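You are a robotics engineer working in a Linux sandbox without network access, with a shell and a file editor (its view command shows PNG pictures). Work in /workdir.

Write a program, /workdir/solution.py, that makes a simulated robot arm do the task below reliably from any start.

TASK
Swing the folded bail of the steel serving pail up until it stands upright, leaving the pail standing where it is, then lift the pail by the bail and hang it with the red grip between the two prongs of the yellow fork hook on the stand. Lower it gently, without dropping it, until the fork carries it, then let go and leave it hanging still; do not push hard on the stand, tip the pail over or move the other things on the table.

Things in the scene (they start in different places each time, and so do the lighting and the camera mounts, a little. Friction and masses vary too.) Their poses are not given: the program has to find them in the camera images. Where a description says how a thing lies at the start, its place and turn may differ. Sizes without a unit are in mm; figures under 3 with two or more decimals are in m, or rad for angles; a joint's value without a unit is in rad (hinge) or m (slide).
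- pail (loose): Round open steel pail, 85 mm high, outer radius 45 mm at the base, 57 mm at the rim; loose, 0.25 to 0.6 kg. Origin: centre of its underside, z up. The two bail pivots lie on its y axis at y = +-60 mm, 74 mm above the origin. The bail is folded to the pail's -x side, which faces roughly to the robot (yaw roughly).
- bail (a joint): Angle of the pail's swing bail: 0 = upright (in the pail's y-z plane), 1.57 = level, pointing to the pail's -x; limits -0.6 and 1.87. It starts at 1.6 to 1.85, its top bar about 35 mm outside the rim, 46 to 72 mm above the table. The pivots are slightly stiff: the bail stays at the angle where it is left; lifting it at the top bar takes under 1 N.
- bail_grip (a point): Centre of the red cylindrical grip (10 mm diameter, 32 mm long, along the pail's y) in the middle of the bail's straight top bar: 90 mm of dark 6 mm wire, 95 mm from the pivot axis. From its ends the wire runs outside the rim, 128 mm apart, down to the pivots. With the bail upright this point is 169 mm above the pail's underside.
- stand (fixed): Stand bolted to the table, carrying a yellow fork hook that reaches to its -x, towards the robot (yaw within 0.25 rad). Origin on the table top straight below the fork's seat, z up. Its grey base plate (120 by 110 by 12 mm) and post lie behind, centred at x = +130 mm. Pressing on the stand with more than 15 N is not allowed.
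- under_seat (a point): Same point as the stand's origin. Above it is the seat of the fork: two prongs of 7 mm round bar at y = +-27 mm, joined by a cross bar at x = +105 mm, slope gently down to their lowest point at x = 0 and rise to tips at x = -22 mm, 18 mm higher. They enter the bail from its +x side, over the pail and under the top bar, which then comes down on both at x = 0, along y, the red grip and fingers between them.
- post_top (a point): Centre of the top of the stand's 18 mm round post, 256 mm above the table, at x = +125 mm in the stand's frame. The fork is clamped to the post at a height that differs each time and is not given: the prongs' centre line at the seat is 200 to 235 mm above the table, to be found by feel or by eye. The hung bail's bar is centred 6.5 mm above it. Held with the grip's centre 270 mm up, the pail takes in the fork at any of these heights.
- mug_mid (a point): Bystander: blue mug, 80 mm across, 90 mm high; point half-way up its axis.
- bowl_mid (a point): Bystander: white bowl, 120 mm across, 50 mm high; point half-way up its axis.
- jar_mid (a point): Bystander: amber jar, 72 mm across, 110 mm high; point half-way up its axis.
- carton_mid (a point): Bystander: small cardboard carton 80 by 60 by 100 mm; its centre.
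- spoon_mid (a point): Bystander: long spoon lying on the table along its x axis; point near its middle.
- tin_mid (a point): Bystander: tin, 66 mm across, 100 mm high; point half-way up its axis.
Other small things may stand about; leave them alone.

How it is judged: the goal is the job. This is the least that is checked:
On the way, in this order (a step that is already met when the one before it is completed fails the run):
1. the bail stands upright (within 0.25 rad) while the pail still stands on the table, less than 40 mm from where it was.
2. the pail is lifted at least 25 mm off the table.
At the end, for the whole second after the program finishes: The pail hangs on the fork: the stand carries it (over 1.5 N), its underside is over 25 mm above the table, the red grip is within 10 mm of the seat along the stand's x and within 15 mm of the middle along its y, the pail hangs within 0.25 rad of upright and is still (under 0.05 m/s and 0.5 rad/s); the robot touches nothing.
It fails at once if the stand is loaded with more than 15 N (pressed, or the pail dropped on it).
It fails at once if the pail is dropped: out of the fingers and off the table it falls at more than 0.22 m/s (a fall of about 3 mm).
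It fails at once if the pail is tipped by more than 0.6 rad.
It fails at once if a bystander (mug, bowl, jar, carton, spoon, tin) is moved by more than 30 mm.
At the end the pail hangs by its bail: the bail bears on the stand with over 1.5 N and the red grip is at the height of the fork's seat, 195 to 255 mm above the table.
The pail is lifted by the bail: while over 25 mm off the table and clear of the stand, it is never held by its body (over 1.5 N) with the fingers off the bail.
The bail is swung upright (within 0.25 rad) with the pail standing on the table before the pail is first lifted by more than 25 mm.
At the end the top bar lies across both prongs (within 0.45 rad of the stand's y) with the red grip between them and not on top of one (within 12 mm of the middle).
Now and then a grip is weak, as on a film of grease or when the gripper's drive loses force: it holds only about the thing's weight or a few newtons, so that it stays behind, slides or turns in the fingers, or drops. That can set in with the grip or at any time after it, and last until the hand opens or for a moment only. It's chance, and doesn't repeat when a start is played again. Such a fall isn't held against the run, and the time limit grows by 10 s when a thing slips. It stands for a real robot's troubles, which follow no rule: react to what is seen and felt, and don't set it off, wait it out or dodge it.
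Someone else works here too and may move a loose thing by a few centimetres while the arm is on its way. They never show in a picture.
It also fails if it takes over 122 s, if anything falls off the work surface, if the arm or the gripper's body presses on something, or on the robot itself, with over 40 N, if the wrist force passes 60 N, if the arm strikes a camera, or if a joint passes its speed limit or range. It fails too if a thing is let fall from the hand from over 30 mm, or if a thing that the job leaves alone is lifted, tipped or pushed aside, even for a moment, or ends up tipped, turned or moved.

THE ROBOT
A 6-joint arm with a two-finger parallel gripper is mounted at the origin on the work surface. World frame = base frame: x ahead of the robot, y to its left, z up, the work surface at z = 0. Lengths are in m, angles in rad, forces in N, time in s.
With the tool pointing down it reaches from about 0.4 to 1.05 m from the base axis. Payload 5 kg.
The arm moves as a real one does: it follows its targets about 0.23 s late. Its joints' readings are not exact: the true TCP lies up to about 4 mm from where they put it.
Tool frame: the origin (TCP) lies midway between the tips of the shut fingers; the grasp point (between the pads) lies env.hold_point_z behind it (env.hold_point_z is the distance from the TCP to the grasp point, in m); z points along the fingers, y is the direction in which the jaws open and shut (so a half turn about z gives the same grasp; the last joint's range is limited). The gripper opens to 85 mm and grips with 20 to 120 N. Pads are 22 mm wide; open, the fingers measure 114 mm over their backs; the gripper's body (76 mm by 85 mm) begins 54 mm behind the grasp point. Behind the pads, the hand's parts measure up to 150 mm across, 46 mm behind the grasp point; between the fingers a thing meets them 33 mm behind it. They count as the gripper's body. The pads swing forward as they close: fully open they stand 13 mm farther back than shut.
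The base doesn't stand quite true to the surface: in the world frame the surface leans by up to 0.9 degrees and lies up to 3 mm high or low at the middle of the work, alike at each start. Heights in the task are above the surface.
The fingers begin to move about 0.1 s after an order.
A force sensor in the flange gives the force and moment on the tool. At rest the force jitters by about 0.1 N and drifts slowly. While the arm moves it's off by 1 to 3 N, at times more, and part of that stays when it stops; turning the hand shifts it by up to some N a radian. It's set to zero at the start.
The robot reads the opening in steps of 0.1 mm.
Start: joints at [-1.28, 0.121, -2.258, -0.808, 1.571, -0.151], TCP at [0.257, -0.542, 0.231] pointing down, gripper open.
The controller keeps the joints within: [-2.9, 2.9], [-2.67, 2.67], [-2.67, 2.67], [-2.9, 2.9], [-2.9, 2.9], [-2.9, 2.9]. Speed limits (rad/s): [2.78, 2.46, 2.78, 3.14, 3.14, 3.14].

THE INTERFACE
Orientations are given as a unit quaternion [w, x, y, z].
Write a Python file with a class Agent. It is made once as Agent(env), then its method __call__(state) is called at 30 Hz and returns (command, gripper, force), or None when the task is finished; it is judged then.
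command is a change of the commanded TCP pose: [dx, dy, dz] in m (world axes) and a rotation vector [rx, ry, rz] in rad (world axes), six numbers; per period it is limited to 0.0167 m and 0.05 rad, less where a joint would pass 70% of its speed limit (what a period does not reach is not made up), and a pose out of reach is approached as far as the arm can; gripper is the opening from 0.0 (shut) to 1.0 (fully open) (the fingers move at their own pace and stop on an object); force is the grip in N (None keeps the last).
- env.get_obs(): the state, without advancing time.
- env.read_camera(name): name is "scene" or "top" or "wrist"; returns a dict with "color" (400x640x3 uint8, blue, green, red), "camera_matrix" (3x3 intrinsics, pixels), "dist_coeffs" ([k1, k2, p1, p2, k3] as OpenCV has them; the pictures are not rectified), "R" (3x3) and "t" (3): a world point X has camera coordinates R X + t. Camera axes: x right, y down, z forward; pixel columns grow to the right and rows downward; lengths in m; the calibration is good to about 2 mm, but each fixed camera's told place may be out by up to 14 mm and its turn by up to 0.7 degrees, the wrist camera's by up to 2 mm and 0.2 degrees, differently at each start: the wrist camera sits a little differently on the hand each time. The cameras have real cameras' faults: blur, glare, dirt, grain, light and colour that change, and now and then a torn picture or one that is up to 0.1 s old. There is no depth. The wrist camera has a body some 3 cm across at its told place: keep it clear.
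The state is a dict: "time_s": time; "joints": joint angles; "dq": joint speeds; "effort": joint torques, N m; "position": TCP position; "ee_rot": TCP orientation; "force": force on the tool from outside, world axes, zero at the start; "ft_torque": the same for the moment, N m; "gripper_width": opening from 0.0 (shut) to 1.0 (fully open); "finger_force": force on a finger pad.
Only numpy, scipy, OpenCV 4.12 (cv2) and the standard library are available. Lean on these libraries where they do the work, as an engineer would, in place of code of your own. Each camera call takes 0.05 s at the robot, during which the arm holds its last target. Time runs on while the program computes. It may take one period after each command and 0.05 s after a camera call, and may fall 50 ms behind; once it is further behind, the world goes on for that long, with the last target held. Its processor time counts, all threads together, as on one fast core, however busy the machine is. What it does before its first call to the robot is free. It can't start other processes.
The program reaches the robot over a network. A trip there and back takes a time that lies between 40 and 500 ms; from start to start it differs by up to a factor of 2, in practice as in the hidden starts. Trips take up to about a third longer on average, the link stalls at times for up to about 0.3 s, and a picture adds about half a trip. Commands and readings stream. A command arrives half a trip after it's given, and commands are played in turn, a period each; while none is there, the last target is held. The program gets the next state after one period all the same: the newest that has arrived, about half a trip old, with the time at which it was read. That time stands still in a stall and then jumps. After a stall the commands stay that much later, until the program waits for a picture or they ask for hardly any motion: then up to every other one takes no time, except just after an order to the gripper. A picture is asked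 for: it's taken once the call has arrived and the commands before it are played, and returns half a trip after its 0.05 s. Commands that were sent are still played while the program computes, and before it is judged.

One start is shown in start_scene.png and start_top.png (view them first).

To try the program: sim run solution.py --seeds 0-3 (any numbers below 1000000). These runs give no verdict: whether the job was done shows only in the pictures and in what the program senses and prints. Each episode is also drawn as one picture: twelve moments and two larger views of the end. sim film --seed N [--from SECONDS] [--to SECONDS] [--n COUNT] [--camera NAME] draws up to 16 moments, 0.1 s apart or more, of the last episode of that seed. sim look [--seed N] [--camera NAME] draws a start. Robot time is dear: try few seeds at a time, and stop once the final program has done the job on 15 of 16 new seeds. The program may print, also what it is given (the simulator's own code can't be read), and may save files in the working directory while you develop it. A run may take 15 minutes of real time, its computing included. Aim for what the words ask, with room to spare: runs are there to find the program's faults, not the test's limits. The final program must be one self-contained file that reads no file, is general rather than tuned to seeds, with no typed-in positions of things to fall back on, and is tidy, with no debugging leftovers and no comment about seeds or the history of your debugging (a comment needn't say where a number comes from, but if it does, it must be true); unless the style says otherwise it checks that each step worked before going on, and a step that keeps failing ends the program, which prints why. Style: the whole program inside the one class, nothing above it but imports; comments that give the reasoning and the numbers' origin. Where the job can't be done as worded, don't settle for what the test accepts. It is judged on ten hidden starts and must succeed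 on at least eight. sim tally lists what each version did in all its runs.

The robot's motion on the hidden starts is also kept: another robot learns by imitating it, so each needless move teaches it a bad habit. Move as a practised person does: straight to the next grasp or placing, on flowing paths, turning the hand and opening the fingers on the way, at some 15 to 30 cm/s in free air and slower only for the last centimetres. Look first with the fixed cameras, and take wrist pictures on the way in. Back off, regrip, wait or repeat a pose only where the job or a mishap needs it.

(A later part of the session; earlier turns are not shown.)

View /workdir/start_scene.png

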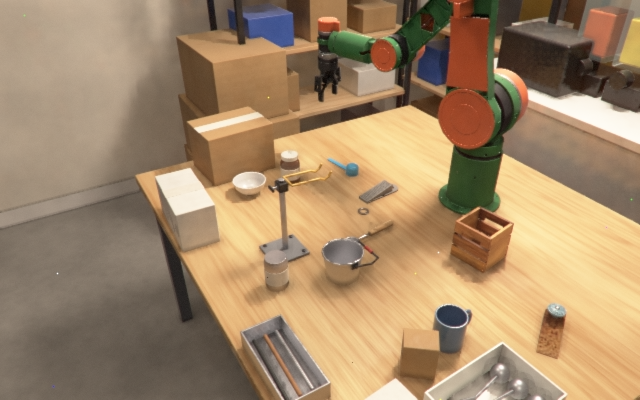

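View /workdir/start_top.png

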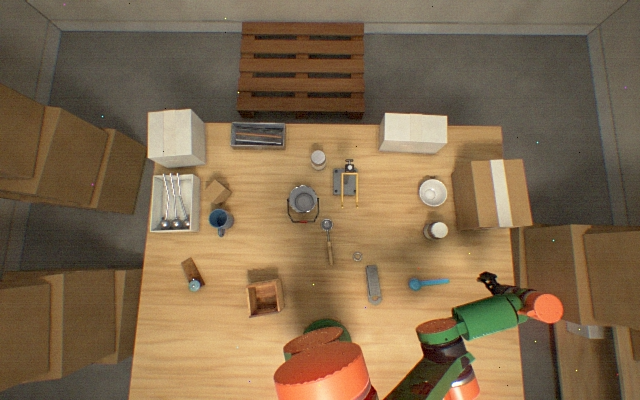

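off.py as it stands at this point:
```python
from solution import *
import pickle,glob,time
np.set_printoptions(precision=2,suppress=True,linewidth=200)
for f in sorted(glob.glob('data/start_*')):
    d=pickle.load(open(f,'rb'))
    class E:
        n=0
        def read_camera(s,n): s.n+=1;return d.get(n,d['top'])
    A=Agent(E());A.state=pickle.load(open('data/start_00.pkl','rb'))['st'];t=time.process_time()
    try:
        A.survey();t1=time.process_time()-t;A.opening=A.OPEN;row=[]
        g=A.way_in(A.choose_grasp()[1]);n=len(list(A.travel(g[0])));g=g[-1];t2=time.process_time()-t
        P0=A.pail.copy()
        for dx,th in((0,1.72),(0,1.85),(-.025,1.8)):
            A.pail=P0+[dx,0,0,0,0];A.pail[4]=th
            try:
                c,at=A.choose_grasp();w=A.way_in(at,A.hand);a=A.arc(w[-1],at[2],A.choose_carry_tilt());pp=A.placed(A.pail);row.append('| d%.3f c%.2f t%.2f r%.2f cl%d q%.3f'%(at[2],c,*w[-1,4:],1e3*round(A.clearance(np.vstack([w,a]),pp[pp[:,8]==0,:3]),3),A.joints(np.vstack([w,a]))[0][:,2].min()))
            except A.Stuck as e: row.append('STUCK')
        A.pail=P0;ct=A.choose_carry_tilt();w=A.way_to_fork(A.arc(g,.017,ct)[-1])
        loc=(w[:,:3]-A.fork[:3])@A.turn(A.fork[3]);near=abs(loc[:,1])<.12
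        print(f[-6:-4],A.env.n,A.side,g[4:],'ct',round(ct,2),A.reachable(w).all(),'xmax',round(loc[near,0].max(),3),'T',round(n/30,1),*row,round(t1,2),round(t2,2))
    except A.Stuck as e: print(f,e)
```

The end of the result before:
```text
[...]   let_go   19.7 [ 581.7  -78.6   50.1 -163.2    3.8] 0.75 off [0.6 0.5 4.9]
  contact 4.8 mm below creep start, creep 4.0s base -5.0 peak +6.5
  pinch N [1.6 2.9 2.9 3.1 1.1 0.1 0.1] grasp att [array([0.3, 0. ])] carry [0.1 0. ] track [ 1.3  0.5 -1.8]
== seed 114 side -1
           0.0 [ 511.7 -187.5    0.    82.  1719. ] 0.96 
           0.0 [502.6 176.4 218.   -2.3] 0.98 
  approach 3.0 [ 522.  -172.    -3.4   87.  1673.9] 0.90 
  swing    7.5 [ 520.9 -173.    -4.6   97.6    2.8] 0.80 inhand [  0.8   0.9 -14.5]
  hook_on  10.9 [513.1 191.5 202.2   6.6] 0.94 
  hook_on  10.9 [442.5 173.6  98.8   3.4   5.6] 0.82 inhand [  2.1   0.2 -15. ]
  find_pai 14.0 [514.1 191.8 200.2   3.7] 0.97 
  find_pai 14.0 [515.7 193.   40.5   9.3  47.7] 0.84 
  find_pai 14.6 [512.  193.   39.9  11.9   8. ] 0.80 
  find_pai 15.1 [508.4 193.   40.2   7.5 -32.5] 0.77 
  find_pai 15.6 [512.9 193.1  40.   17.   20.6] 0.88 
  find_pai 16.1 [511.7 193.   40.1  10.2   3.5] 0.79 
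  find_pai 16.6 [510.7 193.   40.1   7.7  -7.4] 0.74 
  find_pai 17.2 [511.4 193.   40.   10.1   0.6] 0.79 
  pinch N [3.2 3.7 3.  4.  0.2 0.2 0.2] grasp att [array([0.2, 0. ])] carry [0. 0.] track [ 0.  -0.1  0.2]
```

```bash
cd /workdir && awk 'length>120{print FILENAME": "FNR}' solution.py; python3 -m pyflakes solution.py 2>&1 | head -3; OMP_NUM_THREADS=1 python3 off.py | tail -52; sed -n 60,90p solution.py; sed -n 165,262p solution.py
```

```text
00 1 1 [0.42 0.  ] ct 0.12 True xmax -0.06 T 3.5 | d0.017 c0.15 t0.42 r0.00 cl4 q-2.538 | d0.017 c0.30 t0.45 r-0.15 cl4 q-2.538 | d0.017 c0.00 t0.30 r0.00 cl4 q-2.538 0.12 0.19
01 1 -1 [0.45 0.  ] ct 0.15 True xmax -0.06 T 1.8 | d0.017 c0.15 t0.45 r0.00 cl4 q-2.598 | d0.017 c0.15 t0.45 r0.00 cl4 q-2.598 | d0.017 c0.00 t0.30 r0.00 cl4 q-2.598 0.11 0.15
02 1 1 [0.4 0. ] ct 0.15 True xmax -0.06 T 3.1 | d0.017 c0.16 t0.40 r0.00 cl4 q-2.559 | d0.017 c0.30 t0.44 r-0.15 cl4 q-2.559 | d0.017 c0.00 t0.30 r0.00 cl4 q-2.559 0.11 0.15
03 1 -1 [0.45 0.  ] ct 0.14 True xmax -0.06 T 1.9 | d0.017 c0.15 t0.45 r0.00 cl4 q-2.590 | d0.017 c0.15 t0.41 r0.00 cl4 q-2.590 | d0.017 c0.00 t0.30 r0.00 cl4 q-2.590 0.11 0.15
04 1 1 [0.44 0.  ] ct 0.15 True xmax -0.06 T 3.7 | d0.017 c0.15 t0.44 r0.00 cl4 q-2.546 | d0.017 c0.20 t0.39 r0.00 cl5 q-2.546 | d0.017 c0.00 t0.30 r0.00 cl4 q-2.546 0.1 0.16
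05 1 -1 [0.3 0. ] ct 0.15 True xmax -0.06 T 2.2 | d0.017 c0.19 t0.30 r0.00 cl4 q-2.661 | d0.013 c0.32 t0.30 r0.00 cl5 q-2.661 | d0.017 c0.00 t0.30 r0.00 cl4 q-2.661 0.11 0.14
06 1 -1 [ 0.3 -0.6] ct 0.15 True xmax -0.06 T 3.7 | d0.017 c0.77 t0.30 r-0.60 cl3 q-2.661 | d0.017 c0.90 t0.45 r-0.60 cl4 q-2.661 | d0.017 c1.16 t0.45 r-0.90 cl3 q-2.660 0.74 1.07
07 1 -1 [0.3 0. ] ct 0.15 True xmax -0.06 T 2.5 | d0.017 c0.19 t0.30 r0.00 cl4 q-2.661 | d0.013 c0.32 t0.30 r0.00 cl5 q-2.661 | d0.017 c0.00 t0.30 r0.00 cl4 q-2.661 0.11 0.14
08 1 1 [0.3 0. ] ct 0.15 True xmax -0.06 T 2.9 | d0.017 c0.19 t0.30 r0.00 cl4 q-2.661 | d0.013 c0.32 t0.30 r0.00 cl5 q-2.661 | d0.017 c0.00 t0.30 r0.00 cl4 q-2.661 0.1 0.15
09 1 -1 [0.4 0. ] ct 0.15 True xmax -0.06 T 2.2 | d0.017 c0.17 t0.40 r0.00 cl4 q-2.459 | d0.017 c0.30 t0.44 r0.15 cl4 q-2.459 | d0.017 c0.00 t0.30 r0.00 cl4 q-2.459 0.11 0.15
10 1 1 [0.3 0. ] ct 0.13 True xmax -0.06 T 3.1 | d0.017 c0.19 t0.30 r0.00 cl4 q-2.661 | d0.017 c0.30 t0.42 r-0.15 cl4 q-2.661 | d0.017 c0.00 t0.30 r0.00 cl4 q-2.661 0.12 0.17
11 1 1 [0.3 0. ] ct 0.15 True xmax -0.054 T 3.6 | d0.017 c0.16 t0.40 r0.00 cl4 q-2.616 | d0.017 c0.30 t0.44 r-0.15 cl4 q-2.616 | d0.017 c0.00 t0.30 r0.00 cl4 q-2.616 0.11 0.17
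12 1 -1 [0.3 0. ] ct 0.15 True xmax -0.06 T 2.5 | d0.017 c0.19 t0.30 r0.00 cl4 q-2.556 | d0.013 c0.32 t0.30 r0.00 cl5 q-2.556 | d0.017 c0.00 t0.30 r0.00 cl4 q-2.569 0.11 0.15
13 1 -1 [0.3 0. ] ct 0.15 True xmax -0.06 T 2.4 | d0.017 c0.19 t0.30 r0.00 cl4 q-2.581 | d0.013 c0.32 t0.30 r0.00 cl5 q-2.581 | d0.017 c0.00 t0.30 r0.00 cl4 q-2.592 0.11 0.15
14 1 -1 [0.45 0.  ] ct 0.15 True xmax -0.05 T 2.1 | d0.017 c0.15 t0.45 r0.00 cl4 q-2.660 | d0.017 c0.15 t0.45 r0.00 cl4 q-2.660 | d0.017 c0.00 t0.30 r0.00 cl4 q-2.660 0.11 0.14
15 1 1 [0.3 0. ] ct 0.15 True xmax -0.06 T 3.0 | d0.017 c0.18 t0.39 r0.00 cl4 q-2.661 | d0.017 c0.30 t0.44 r-0.15 cl4 q-2.644 | d0.017 c0.00 t0.30 r0.00 cl4 q-2.661 0.11 0.15
16 1 1 [0.27 0.6 ] ct 0.15 True xmax -0.051 T 2.7 | d0.017 c0.87 t0.27 r0.60 cl3 q-2.660 | d0.010 c1.59 t0.30 r0.60 cl2 q-2.660 | d0.010 c101.91 t0.16 r0.60 cl1 q-2.660 1.06 1.45
17 1 1 [ 0.3 -0.3] ct 0.1 True xmax -0.06 T 3.0 | d0.017 c0.38 t0.30 r-0.30 cl4 q-2.661 | d0.017 c0.45 t0.45 r-0.30 cl5 q-2.660 | d0.017 c1.20 t0.45 r-0.60 cl3 q-2.660 0.21 0.29
18 1 -1 [0.3 0. ] ct 0.15 True xmax -0.06 T 2.1 | d0.017 c0.19 t0.30 r0.00 cl4 q-2.623 | d0.013 c0.32 t0.30 r0.00 cl5 q-2.622 | d0.017 c0.00 t0.30 r0.00 cl4 q-2.646 0.11 0.15
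19 1 -1 [0.3 0. ] ct 0.09 True xmax -0.06 T 2.4 | d0.017 c0.19 t0.30 r0.00 cl4 q-2.651 | d0.013 c0.32 t0.30 r0.00 cl5 q-2.650 | d0.017 c0.00 t0.30 r0.00 cl4 q-2.661 0.12 0.16
20 1 -1 [0.3 0. ] ct 0.15 True xmax -0.053 T 2.0 | d0.017 c0.19 t0.30 r0.00 cl4 q-2.661 | d0.017 c0.30 t0.42 r0.15 cl4 q-2.661 | d0.017 c0.00 t0.30 r0.00 cl4 q-2.661 0.11 0.15
21 1 1 [0.41 0.  ] ct 0.15 True xmax -0.06 T 3.7 | d0.017 c0.15 t0.42 r0.00 cl4 q-2.495 | d0.017 c0.30 t0.45 r-0.15 cl4 q-2.495 | d0.017 c0.00 t0.30 r0.00 cl4 q-2.495 0.11 0.17
22 1 -1 [0.45 0.  ] ct 0.14 True xmax -0.06 T 2.3 | d0.017 c0.15 t0.45 r0.00 cl4 q-2.624 | d0.017 c0.15 t0.40 r0.00 cl5 q-2.624 | d0.017 c0.00 t0.30 r0.00 cl4 q-2.624 0.11 0.15
23 1 1 [0.3 0. ] ct 0.15 True xmax -0.06 T 3.1 | d0.017 c0.16 t0.40 r0.00 cl4 q-2.661 | d0.017 c0.30 t0.45 r-0.15 cl4 q-2.661 | d0.017 c0.00 t0.30 r0.00 cl5 q-2.661 0.11 0.16
24 1 -1 [0.3 0. ] ct 0.11 True xmax -0.06 T 2.4 | d0.017 c0.19 t0.30 r0.00 cl4 q-2.587 | d0.017 c0.30 t0.42 r0.15 cl4 q-2.588 | d0.017 c0.00 t0.30 r0.00 cl4 q-2.594 0.11 0.15
25 1 1 [0.3  0.15] ct 0.13 True xmax -0.06 T 2.7 | d0.017 c0.15 t0.30 r0.15 cl5 q-2.661 | d0.013 c0.32 t0.30 r0.00 cl5 q-2.661 | d0.017 c0.30 t0.35 r-0.15 cl5 q-2.661 0.1 0.14
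26 1 1 [0.3 0. ] ct 0.09 True xmax -0.05 T 3.3 | d0.017 c0.19 t0.30 r0.00 cl4 q-2.661 | d0.013 c0.32 t0.30 r0.00 cl5 q-2.661 | d0.017 c0.07 t0.30 r0.00 cl5 q-2.661 0.12 0.17
27 1 -1 [0.3 0. ] ct 0.12 True xmax -0.06 T 2.4 | d0.017 c0.19 t0.30 r0.00 cl4 q-2.655 | d0.013 c0.32 t0.30 r0.00 cl5 q-2.649 | d0.017 c0.00 t0.30 r0.00 cl4 q-2.661 0.11 0.15
28 1 1 [0.3 0. ] ct -0.09 True xmax -0.06 T 3.5 | d0.017 c0.15 t0.45 r0.00 cl4 q-2.371 | d0.017 c0.15 t0.41 r0.00 cl4 q-2.371 | d0.017 c0.00 t0.30 r0.00 cl4 q-2.371 0.08 0.13
29 1 1 [0.3 0. ] ct 0.09 True xmax -0.06 T 3.5 | d0.017 c0.19 t0.30 r0.00 cl4 q-2.645 | d0.013 c0.32 t0.30 r0.00 cl5 q-2.645 | d0.017 c0.00 t0.30 r0.00 cl4 q-2.653 0.11 0.17
30 1 1 [0.3 0. ] ct 0.15 True xmax -0.06 T 3.6 | d0.017 c0.19 t0.30 r0.00 cl4 q-2.623 | d0.013 c0.32 t0.30 r0.00 cl5 q-2.623 | d0.017 c0.00 t0.30 r0.00 cl4 q-2.625 0.11 0.18
31 1 -1 [0.16 0.  ] ct 0.15 True xmax -0.06 T 2.3 | d0.017 c0.00 t0.16 r0.00 cl5 q-2.661 | d0.013 c0.32 t0.30 r0.00 cl5 q-2.663 | d0.010 c1.20 t0.23 r0.45 cl4 q-2.660 0.08 0.1
32 1 -1 [0.3 0. ] ct 0.15 True xmax -0.049 T 2.4 | d0.017 c0.19 t0.30 r0.00 cl4 q-2.661 | d0.013 c0.32 t0.30 r0.00 cl5 q-2.661 | d0.017 c0.00 t0.29 r0.00 cl5 q-2.663 0.11 0.15
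33 1 -1 [0.3 0. ] ct 0.15 True xmax -0.06 T 2.3 | d0.017 c0.19 t0.30 r0.00 cl4 q-2.574 | d0.013 c0.32 t0.30 r0.00 cl5 q-2.574 | d0.017 c0.00 t0.30 r0.00 cl4 q-2.585 0.11 0.15
34 1 1 [ 0.3  -0.45] ct 0.15 True xmax -0.05 T 3.3 | d0.017 c0.55 t0.30 r-0.45 cl4 q-2.667 | d0.010 c1.07 t0.36 r-0.45 cl6 q-2.661 | d0.017 c1.64 t0.45 r-0.75 cl3 q-2.661 0.35 0.51
35 1 -1 [0.45 0.  ] ct 0.15 True xmax -0.06 T 2.1 | d0.017 c0.15 t0.45 r0.00 cl4 q-2.660 | d0.017 c0.15 t0.45 r0.00 cl4 q-2.660 | d0.017 c0.00 t0.30 r0.00 cl4 q-2.660 0.11 0.15
36 1 1 [0.3 0. ] ct 0.15 True xmax -0.06 T 3.0 | d0.017 c0.19 t0.30 r0.00 cl4 q-2.661 | d0.013 c0.32 t0.30 r0.00 cl5 q-2.661 | d0.017 c0.03 t0.30 r0.00 cl5 q-2.661 0.11 0.16
37 1 -1 [0.39 0.  ] ct 0.15 True xmax -0.06 T 2.0 | d0.017 c0.18 t0.39 r0.00 cl4 q-2.503 | d0.017 c0.30 t0.43 r0.15 cl4 q-2.503 | d0.017 c0.00 t0.30 r0.00 cl4 q-2.503 0.11 0.15
38 1 1 [0.3 0. ] ct 0.15 True xmax -0.06 T 2.8 | d0.017 c0.19 t0.30 r0.00 cl4 q-2.661 | d0.013 c0.32 t0.30 r0.00 cl5 q-2.661 | d0.017 c0.00 t0.30 r0.00 cl4 q-2.661 0.11 0.15
39 1 -1 [0.3 0. ] ct 0.15 True xmax -0.06 T 2.0 | d0.017 c0.19 t0.30 r0.00 cl4 q-2.517 | d0.013 c0.32 t0.30 r0.00 cl5 q-2.517 | d0.017 c0.00 t0.30 r0.00 cl4 q-2.525 0.11 0.15
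40 1 -1 [0.3 0. ] ct 0.09 True xmax -0.06 T 2.0 | d0.017 c0.19 t0.30 r0.00 cl4 q-2.656 | d0.013 c0.32 t0.30 r0.00 cl5 q-2.650 | d0.017 c0.00 t0.30 r0.00 cl4 q-2.661 0.12 0.16
41 1 1 [0.3 0. ] ct 0.15 True xmax -0.06 T 2.9 | d0.017 c0.19 t0.30 r0.00 cl4 q-2.487 | d0.013 c0.32 t0.30 r0.00 cl5 q-2.487 | d0.017 c0.00 t0.30 r0.00 cl4 q-2.499 0.11 0.16
42 1 1 [0.3 0. ] ct -0.08 True xmax -0.06 T 3.4 | d0.017 c0.16 t0.30 r0.00 cl4 q-2.483 | d0.013 c0.32 t0.30 r0.00 cl5 q-2.483 | d0.017 c0.00 t0.30 r0.00 cl4 q-2.501 0.11 0.22
43 1 1 [0.3 0. ] ct 0.12 True xmax -0.06 T 3.1 | d0.017 c0.19 t0.30 r0.00 cl4 q-2.615 | d0.013 c0.32 t0.30 r0.00 cl5 q-2.615 | d0.017 c0.00 t0.30 r0.00 cl4 q-2.632 0.11 0.19
44 1 1 [0.3 0. ] ct 0.15 True xmax -0.06 T 3.5 | d0.017 c0.19 t0.30 r0.00 cl4 q-2.661 | d0.017 c0.30 t0.42 r0.15 cl4 q-2.661 | d0.017 c0.07 t0.30 r0.00 cl5 q-2.661 0.11 0.17
45 1 1 [0.3 0. ] ct 0.03 True xmax -0.06 T 3.7 | d0.017 c0.18 t0.30 r0.00 cl4 q-2.649 | d0.013 c0.32 t0.30 r0.00 cl5 q-2.649 | d0.017 c0.00 t0.30 r0.00 cl4 q-2.656 0.11 0.19
46 1 1 [0.3 0. ] ct 0.15 True xmax -0.06 T 3.0 | d0.017 c0.19 t0.30 r0.00 cl4 q-2.661 | d0.013 c0.32 t0.30 r0.00 cl5 q-2.661 | d0.017 c0.06 t0.30 r0.00 cl5 q-2.661 0.11 0.16
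47 1 1 [0.22 0.  ] ct 0.12 True xmax -0.06 T 2.9 | d0.017 c0.00 t0.22 r0.00 cl5 q-2.661 | d0.017 c0.30 t0.42 r-0.15 cl5 q-2.661 | d0.013 c0.54 t0.30 r-0.30 cl6 q-2.660 0.08 0.11

    # ------------------------------------------------------------------ the job

    def run(self):
        try:
            self.survey()
            for attempt in range(6):
                try:
                    if attempt:
                        yield from self.find_pail_again()
                    if self.seated():       # it has slipped into the seat
                        yield from self.await_rest()
                    else:
                        yield from self.approach()
                        depth = yield from self.pinch()
                        yield from self.swing(depth)
                        yield from self.carry()
                        yield from self.hook_on()
                        yield from self.let_go()
                    print("Done: the pail hangs on the fork.")
                    return
                except self.Mishap as why:
                    print(f"At {self.state['time_s']:.1f} s: {why}.")
            raise self.Stuck("six attempts have failed")
        except self.Stuck as why:
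            print(f"Giving up: {why}.")

    def survey(self):
        """Find pail and fork in the part of the table that the arm reaches ahead of it."""
        pails = [[0, 0, 0, yaw, 1.72] for yaw in np.arange(-0.9, 0.91, 0.1)]
        forks = [[0, 0, 0.218, yaw] for yaw in np.arange(-0.3, 0.31, 0.075)]
            pail = self.held_pail((yield from self.look(settle=0)))
        if pail is None or abs(pail[4]) > 0.15:
            yield from self.back_off(0.06)
            raise self.Mishap("the bail does not stand upright in the fingers")

    def carry(self):
        if self.pail[2] > self.ALOFT:       # already on the fork, but badly: just lift it clear
            yield from self.shift([0, 0, 0.03])
        else:
            yield from self.follow(self.way_to_fork(self.hand), 0.25, acceleration=0.6)

    def hook_on(self):
        """Measure the fork and how the pail sits in the hand, thread it on and lower it."""
        for share in (0.6, 0.55, 0.5, 0.5):
            view = yield from self.look()
            variants = [[0, 0, z, self.fork[3] + a] for z in np.arange(0.194, 0.245, 0.008) for a in (-0.08, 0, 0.08)]
            fork = self.locate(view, self.fork[:2], [0.045, 0.045], variants, [0.02, 0.02, 0.02, 0.1], share)
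            pail = self.held_pail(view)
            if fork is None or pail is None:        # a step aside gets away from glare and dirt
                yield from self.shift([0, -0.005 * self.side, 0])
                continue
            self.fork = fork
            start = self.hand.copy()
            position, frame, _ = view["hand"]
            along, _, ahead = (self.grip_of(pail) - position) @ frame
            in_hand = [along, 0, max(ahead, -self.HOLD_DEPTH - 0.001)]      # it can only have slid down

            def over_seat(x, z):
                pose = np.r_[fork[:3] + self.turn(fork[3]) @ [x, 0, z], fork[3], start[4:]]
                pose[:3] -= self.frame(pose) @ in_hand
                return pose

            # With the grip 58 mm above the seat the fingertips pass 20 mm above the prongs' tips
            # and the rim 20 mm under the prongs. Vision leaves 4 mm to be covered by feel.
            before = min((self.grip_of(pail) - fork[:3]) @ self.turn(fork[3])[:, 0], 0)
            goal = over_seat(0, self.BAR_ON_SEAT + 0.004)
            via = [over_seat(0.6 * before, 0.058), over_seat(0, 0.058)] if before < -0.02 else [over_seat(0, 0.03)]
            path = self.curve([start, *via, goal], 0.025)
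            left = np.linalg.norm(path[:, :3] - goal[:3], axis=1)
            rest, squeeze = self.state["force"][2], self.state["finger_force"]

            def upset():    # a grip that has slid since the picture makes the bar land too early
                return self.state["force"][2] > rest + 8 or self.state["finger_force"] < squeeze / 2

            if not (yield from self.follow(path, np.clip(0.008 + 4 * left, 0, 0.12), until=upset)):
                if (yield from self.touch_down(rest)):
                    return
            # At this height the bar and even shut fingertips are clear of anything in the seat.
            yield from self.shift([0, 0, max(over_seat(0, 0.03)[2] - self.hand[2], 0)])
        raise self.Stuck("the fork's seat was not found")

    def touch_down(self, rest):
        """Creep down until the fork takes the weight (2.5 N at least) off the wrist."""
        floor = self.hand[2] - 0.012
        loads, lowest, stamp, stale = [], np.inf, None, 0
        while self.hand[2] > floor:
            self.check_hold()
            stale = stale + 1 if self.state["time_s"] == stamp else 0
            stamp = self.state["time_s"]
            loads.append(self.state["force"][2])
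            load = np.mean(loads[-2:])
            if np.abs(self.state["dq"]).max() < 0.02:   # only now is the sensor quiet
                lowest = min(lowest, np.mean(loads[-5:]))
            if load > min(lowest + 1.5, rest + 4):
                # Take back some of the travel that is still under way; a real contact goes on
                # loading all the same, whereas the sensor's wandering does not.
                yield self.command(self.hand + [0, 0, 0.0003, 0, 0, 0])
                level = min(lowest, rest + 2) + 2.6
                if (yield from self.wait(0.6, until=lambda: self.state["force"][2] > level)):
                    return True
                loads, lowest = [], self.state["force"][2] - 0.5
            # Do not go on blind while the link stalls.
            yield self.command(self.hand - [0, 0, self.CREEP * self.PERIOD * (stale < 2), 0, 0, 0])
        return False

    def let_go(self):
        self.pail = np.r_[self.fork[:2], self.fork[2] + self.BAR_ON_SEAT - self.GRIP_HEIGHT, self.fork[3], 0]
        yield from self.back_off(0.075)
        for _ in range(2):
            pail = self.hung_pail((yield from self.look()))
            if pail is not None:
                self.pail = pail
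                if self.seated():
                    return
        raise self.Mishap("the pail is not seen hanging in the seat")

    def await_rest(self):
        """A pail that fell into the seat swings. At the 0.5 rad/s allowed its rim would wander
        by some 10 mm, so watch until four pictures running agree to 4 mm."""
        places = []
        for _ in range(30):
            pail = self.hung_pail((yield from self.look(settle=0.1)))
            places = [] if pail is None else places[-3:] + [pail[:2]]
            if len(places) == 4 and np.ptp(places, axis=0).max() < 0.004:
                return
        raise self.Mishap("the pail is not seen to come to rest")

    def hung_pail(self, view):
```

```bash
cd /workdir && cat > tile.py <<'E'
import sys,glob,cv2,numpy as np,os
I=[]
for sd in sys.argv[1:]:
    f=max(glob.glob('pics/film_*_%s.png'%sd),key=os.path.getmtime);im=cv2.imread(f)
    a=im[675:,:600];b=cv2.resize(im[450:675,900:1200],(600,450));x=cv2.resize(np.hstack([a,b]),(900,338),interpolation=cv2.INTER_AREA)
    cv2.putText(x,sd,(10,40),0,1,(0,0,255),2);I.append(x)
cv2.imwrite('t.png',np.vstack([np.hstack(I[i:i+2]) for i in range(0,len(I),2)]))
E
sim run solution.py --seeds 200-203; sim run solution.py --seeds 204-207; python3 tile.py $(seq 200 207)
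```

View /workdir/t.png

```text
seed 200: ran (19.85 s, 0.17 s of it while the program computed)
  peaks (forces smoothed over 0.04 s; joint_speed as a share of its limit): {'wrist_N': 5.08, 'joint_speed': 0.49}
  printed:
    Done: the pail hangs on the fork.
seed 201: ran (20.38 s, 0.16 s of it while the program computed)
  peaks (forces smoothed over 0.04 s; joint_speed as a share of its limit): {'wrist_N': 6.15, 'joint_speed': 0.36}
  printed:
    Done: the pail hangs on the fork.
seed 202: ran (20.03 s, 0.19 s of it while the program computed)
  peaks (forces smoothed over 0.04 s; joint_speed as a share of its limit): {'wrist_N': 5.61, 'joint_speed': 0.4}
  printed:
    Done: the pail hangs on the fork.
seed 203: ran (30.23 s, 0.72 s of it while the program computed)
  peaks (forces smoothed over 0.04 s; joint_speed as a share of its limit): {'wrist_N': 11.54, 'joint_speed': 0.43}; upsets: ['pail was moved 23 mm at 5.4 s']
  printed:
    At 9.2 s: the grip slipped out of the fingers.
    Done: the pail hangs on the fork.
seed 200 drawn, picture: /workdir/pics/film_90_200.png
seed 201 drawn, picture: /workdir/pics/film_90_201.png
seed 202 drawn, picture: /workdir/pics/film_90_202.png
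seed 203 drawn, picture: /workdir/pics/film_90_203.png
4 run
seed 204: ran (20.72 s, 0.09 s of it while the program computed)
  peaks (forces smoothed over 0.04 s; joint_speed as a share of its limit): {'wrist_N': 5.71, 'joint_speed': 0.28}
  printed:
    Done: the pail hangs on the fork.
seed 205: ran (19.52 s, 0.21 s of it while the program computed)
  peaks (forces smoothed over 0.04 s; joint_speed as a share of its limit): {'wrist_N': 5.75, 'joint_speed': 0.47}; upsets: ['pail was moved 21 mm at 3.1 s']
  printed:
    Done: the pail hangs on the fork.
seed 206: ran (41.8 s, 1.53 s of it while the program computed)
  peaks (forces smoothed over 0.04 s; joint_speed as a share of its limit): {'wrist_N': 4.73, 'joint_speed': 0.32}; upsets: ['pail was moved 22 mm at 4.9 s']
  printed:
    At 36.8 s: the pail is not seen hanging in the seat.
    Giving up: no way of taking the grip is within reach and clear of pail and stand.
seed 207: ran (19.97 s, 0.17 s of it while the program computed)
  peaks (forces smoothed over 0.04 s; joint_speed as a share of its limit): {'wrist_N': 4.66, 'joint_speed': 0.48}; upsets: ['pail was moved 16 mm at 3.0 s']
  printed:
    Done: the pail hangs on the fork.
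seed 204 drawn, picture: /workdir/pics/film_94_204.png
seed 205 drawn, picture: /workdir/pics/film_94_205.png
seed 206 drawn, picture: /workdir/pics/film_94_206.png
seed 207 drawn, picture: /workdir/pics/film_94_207.png
4 run
```

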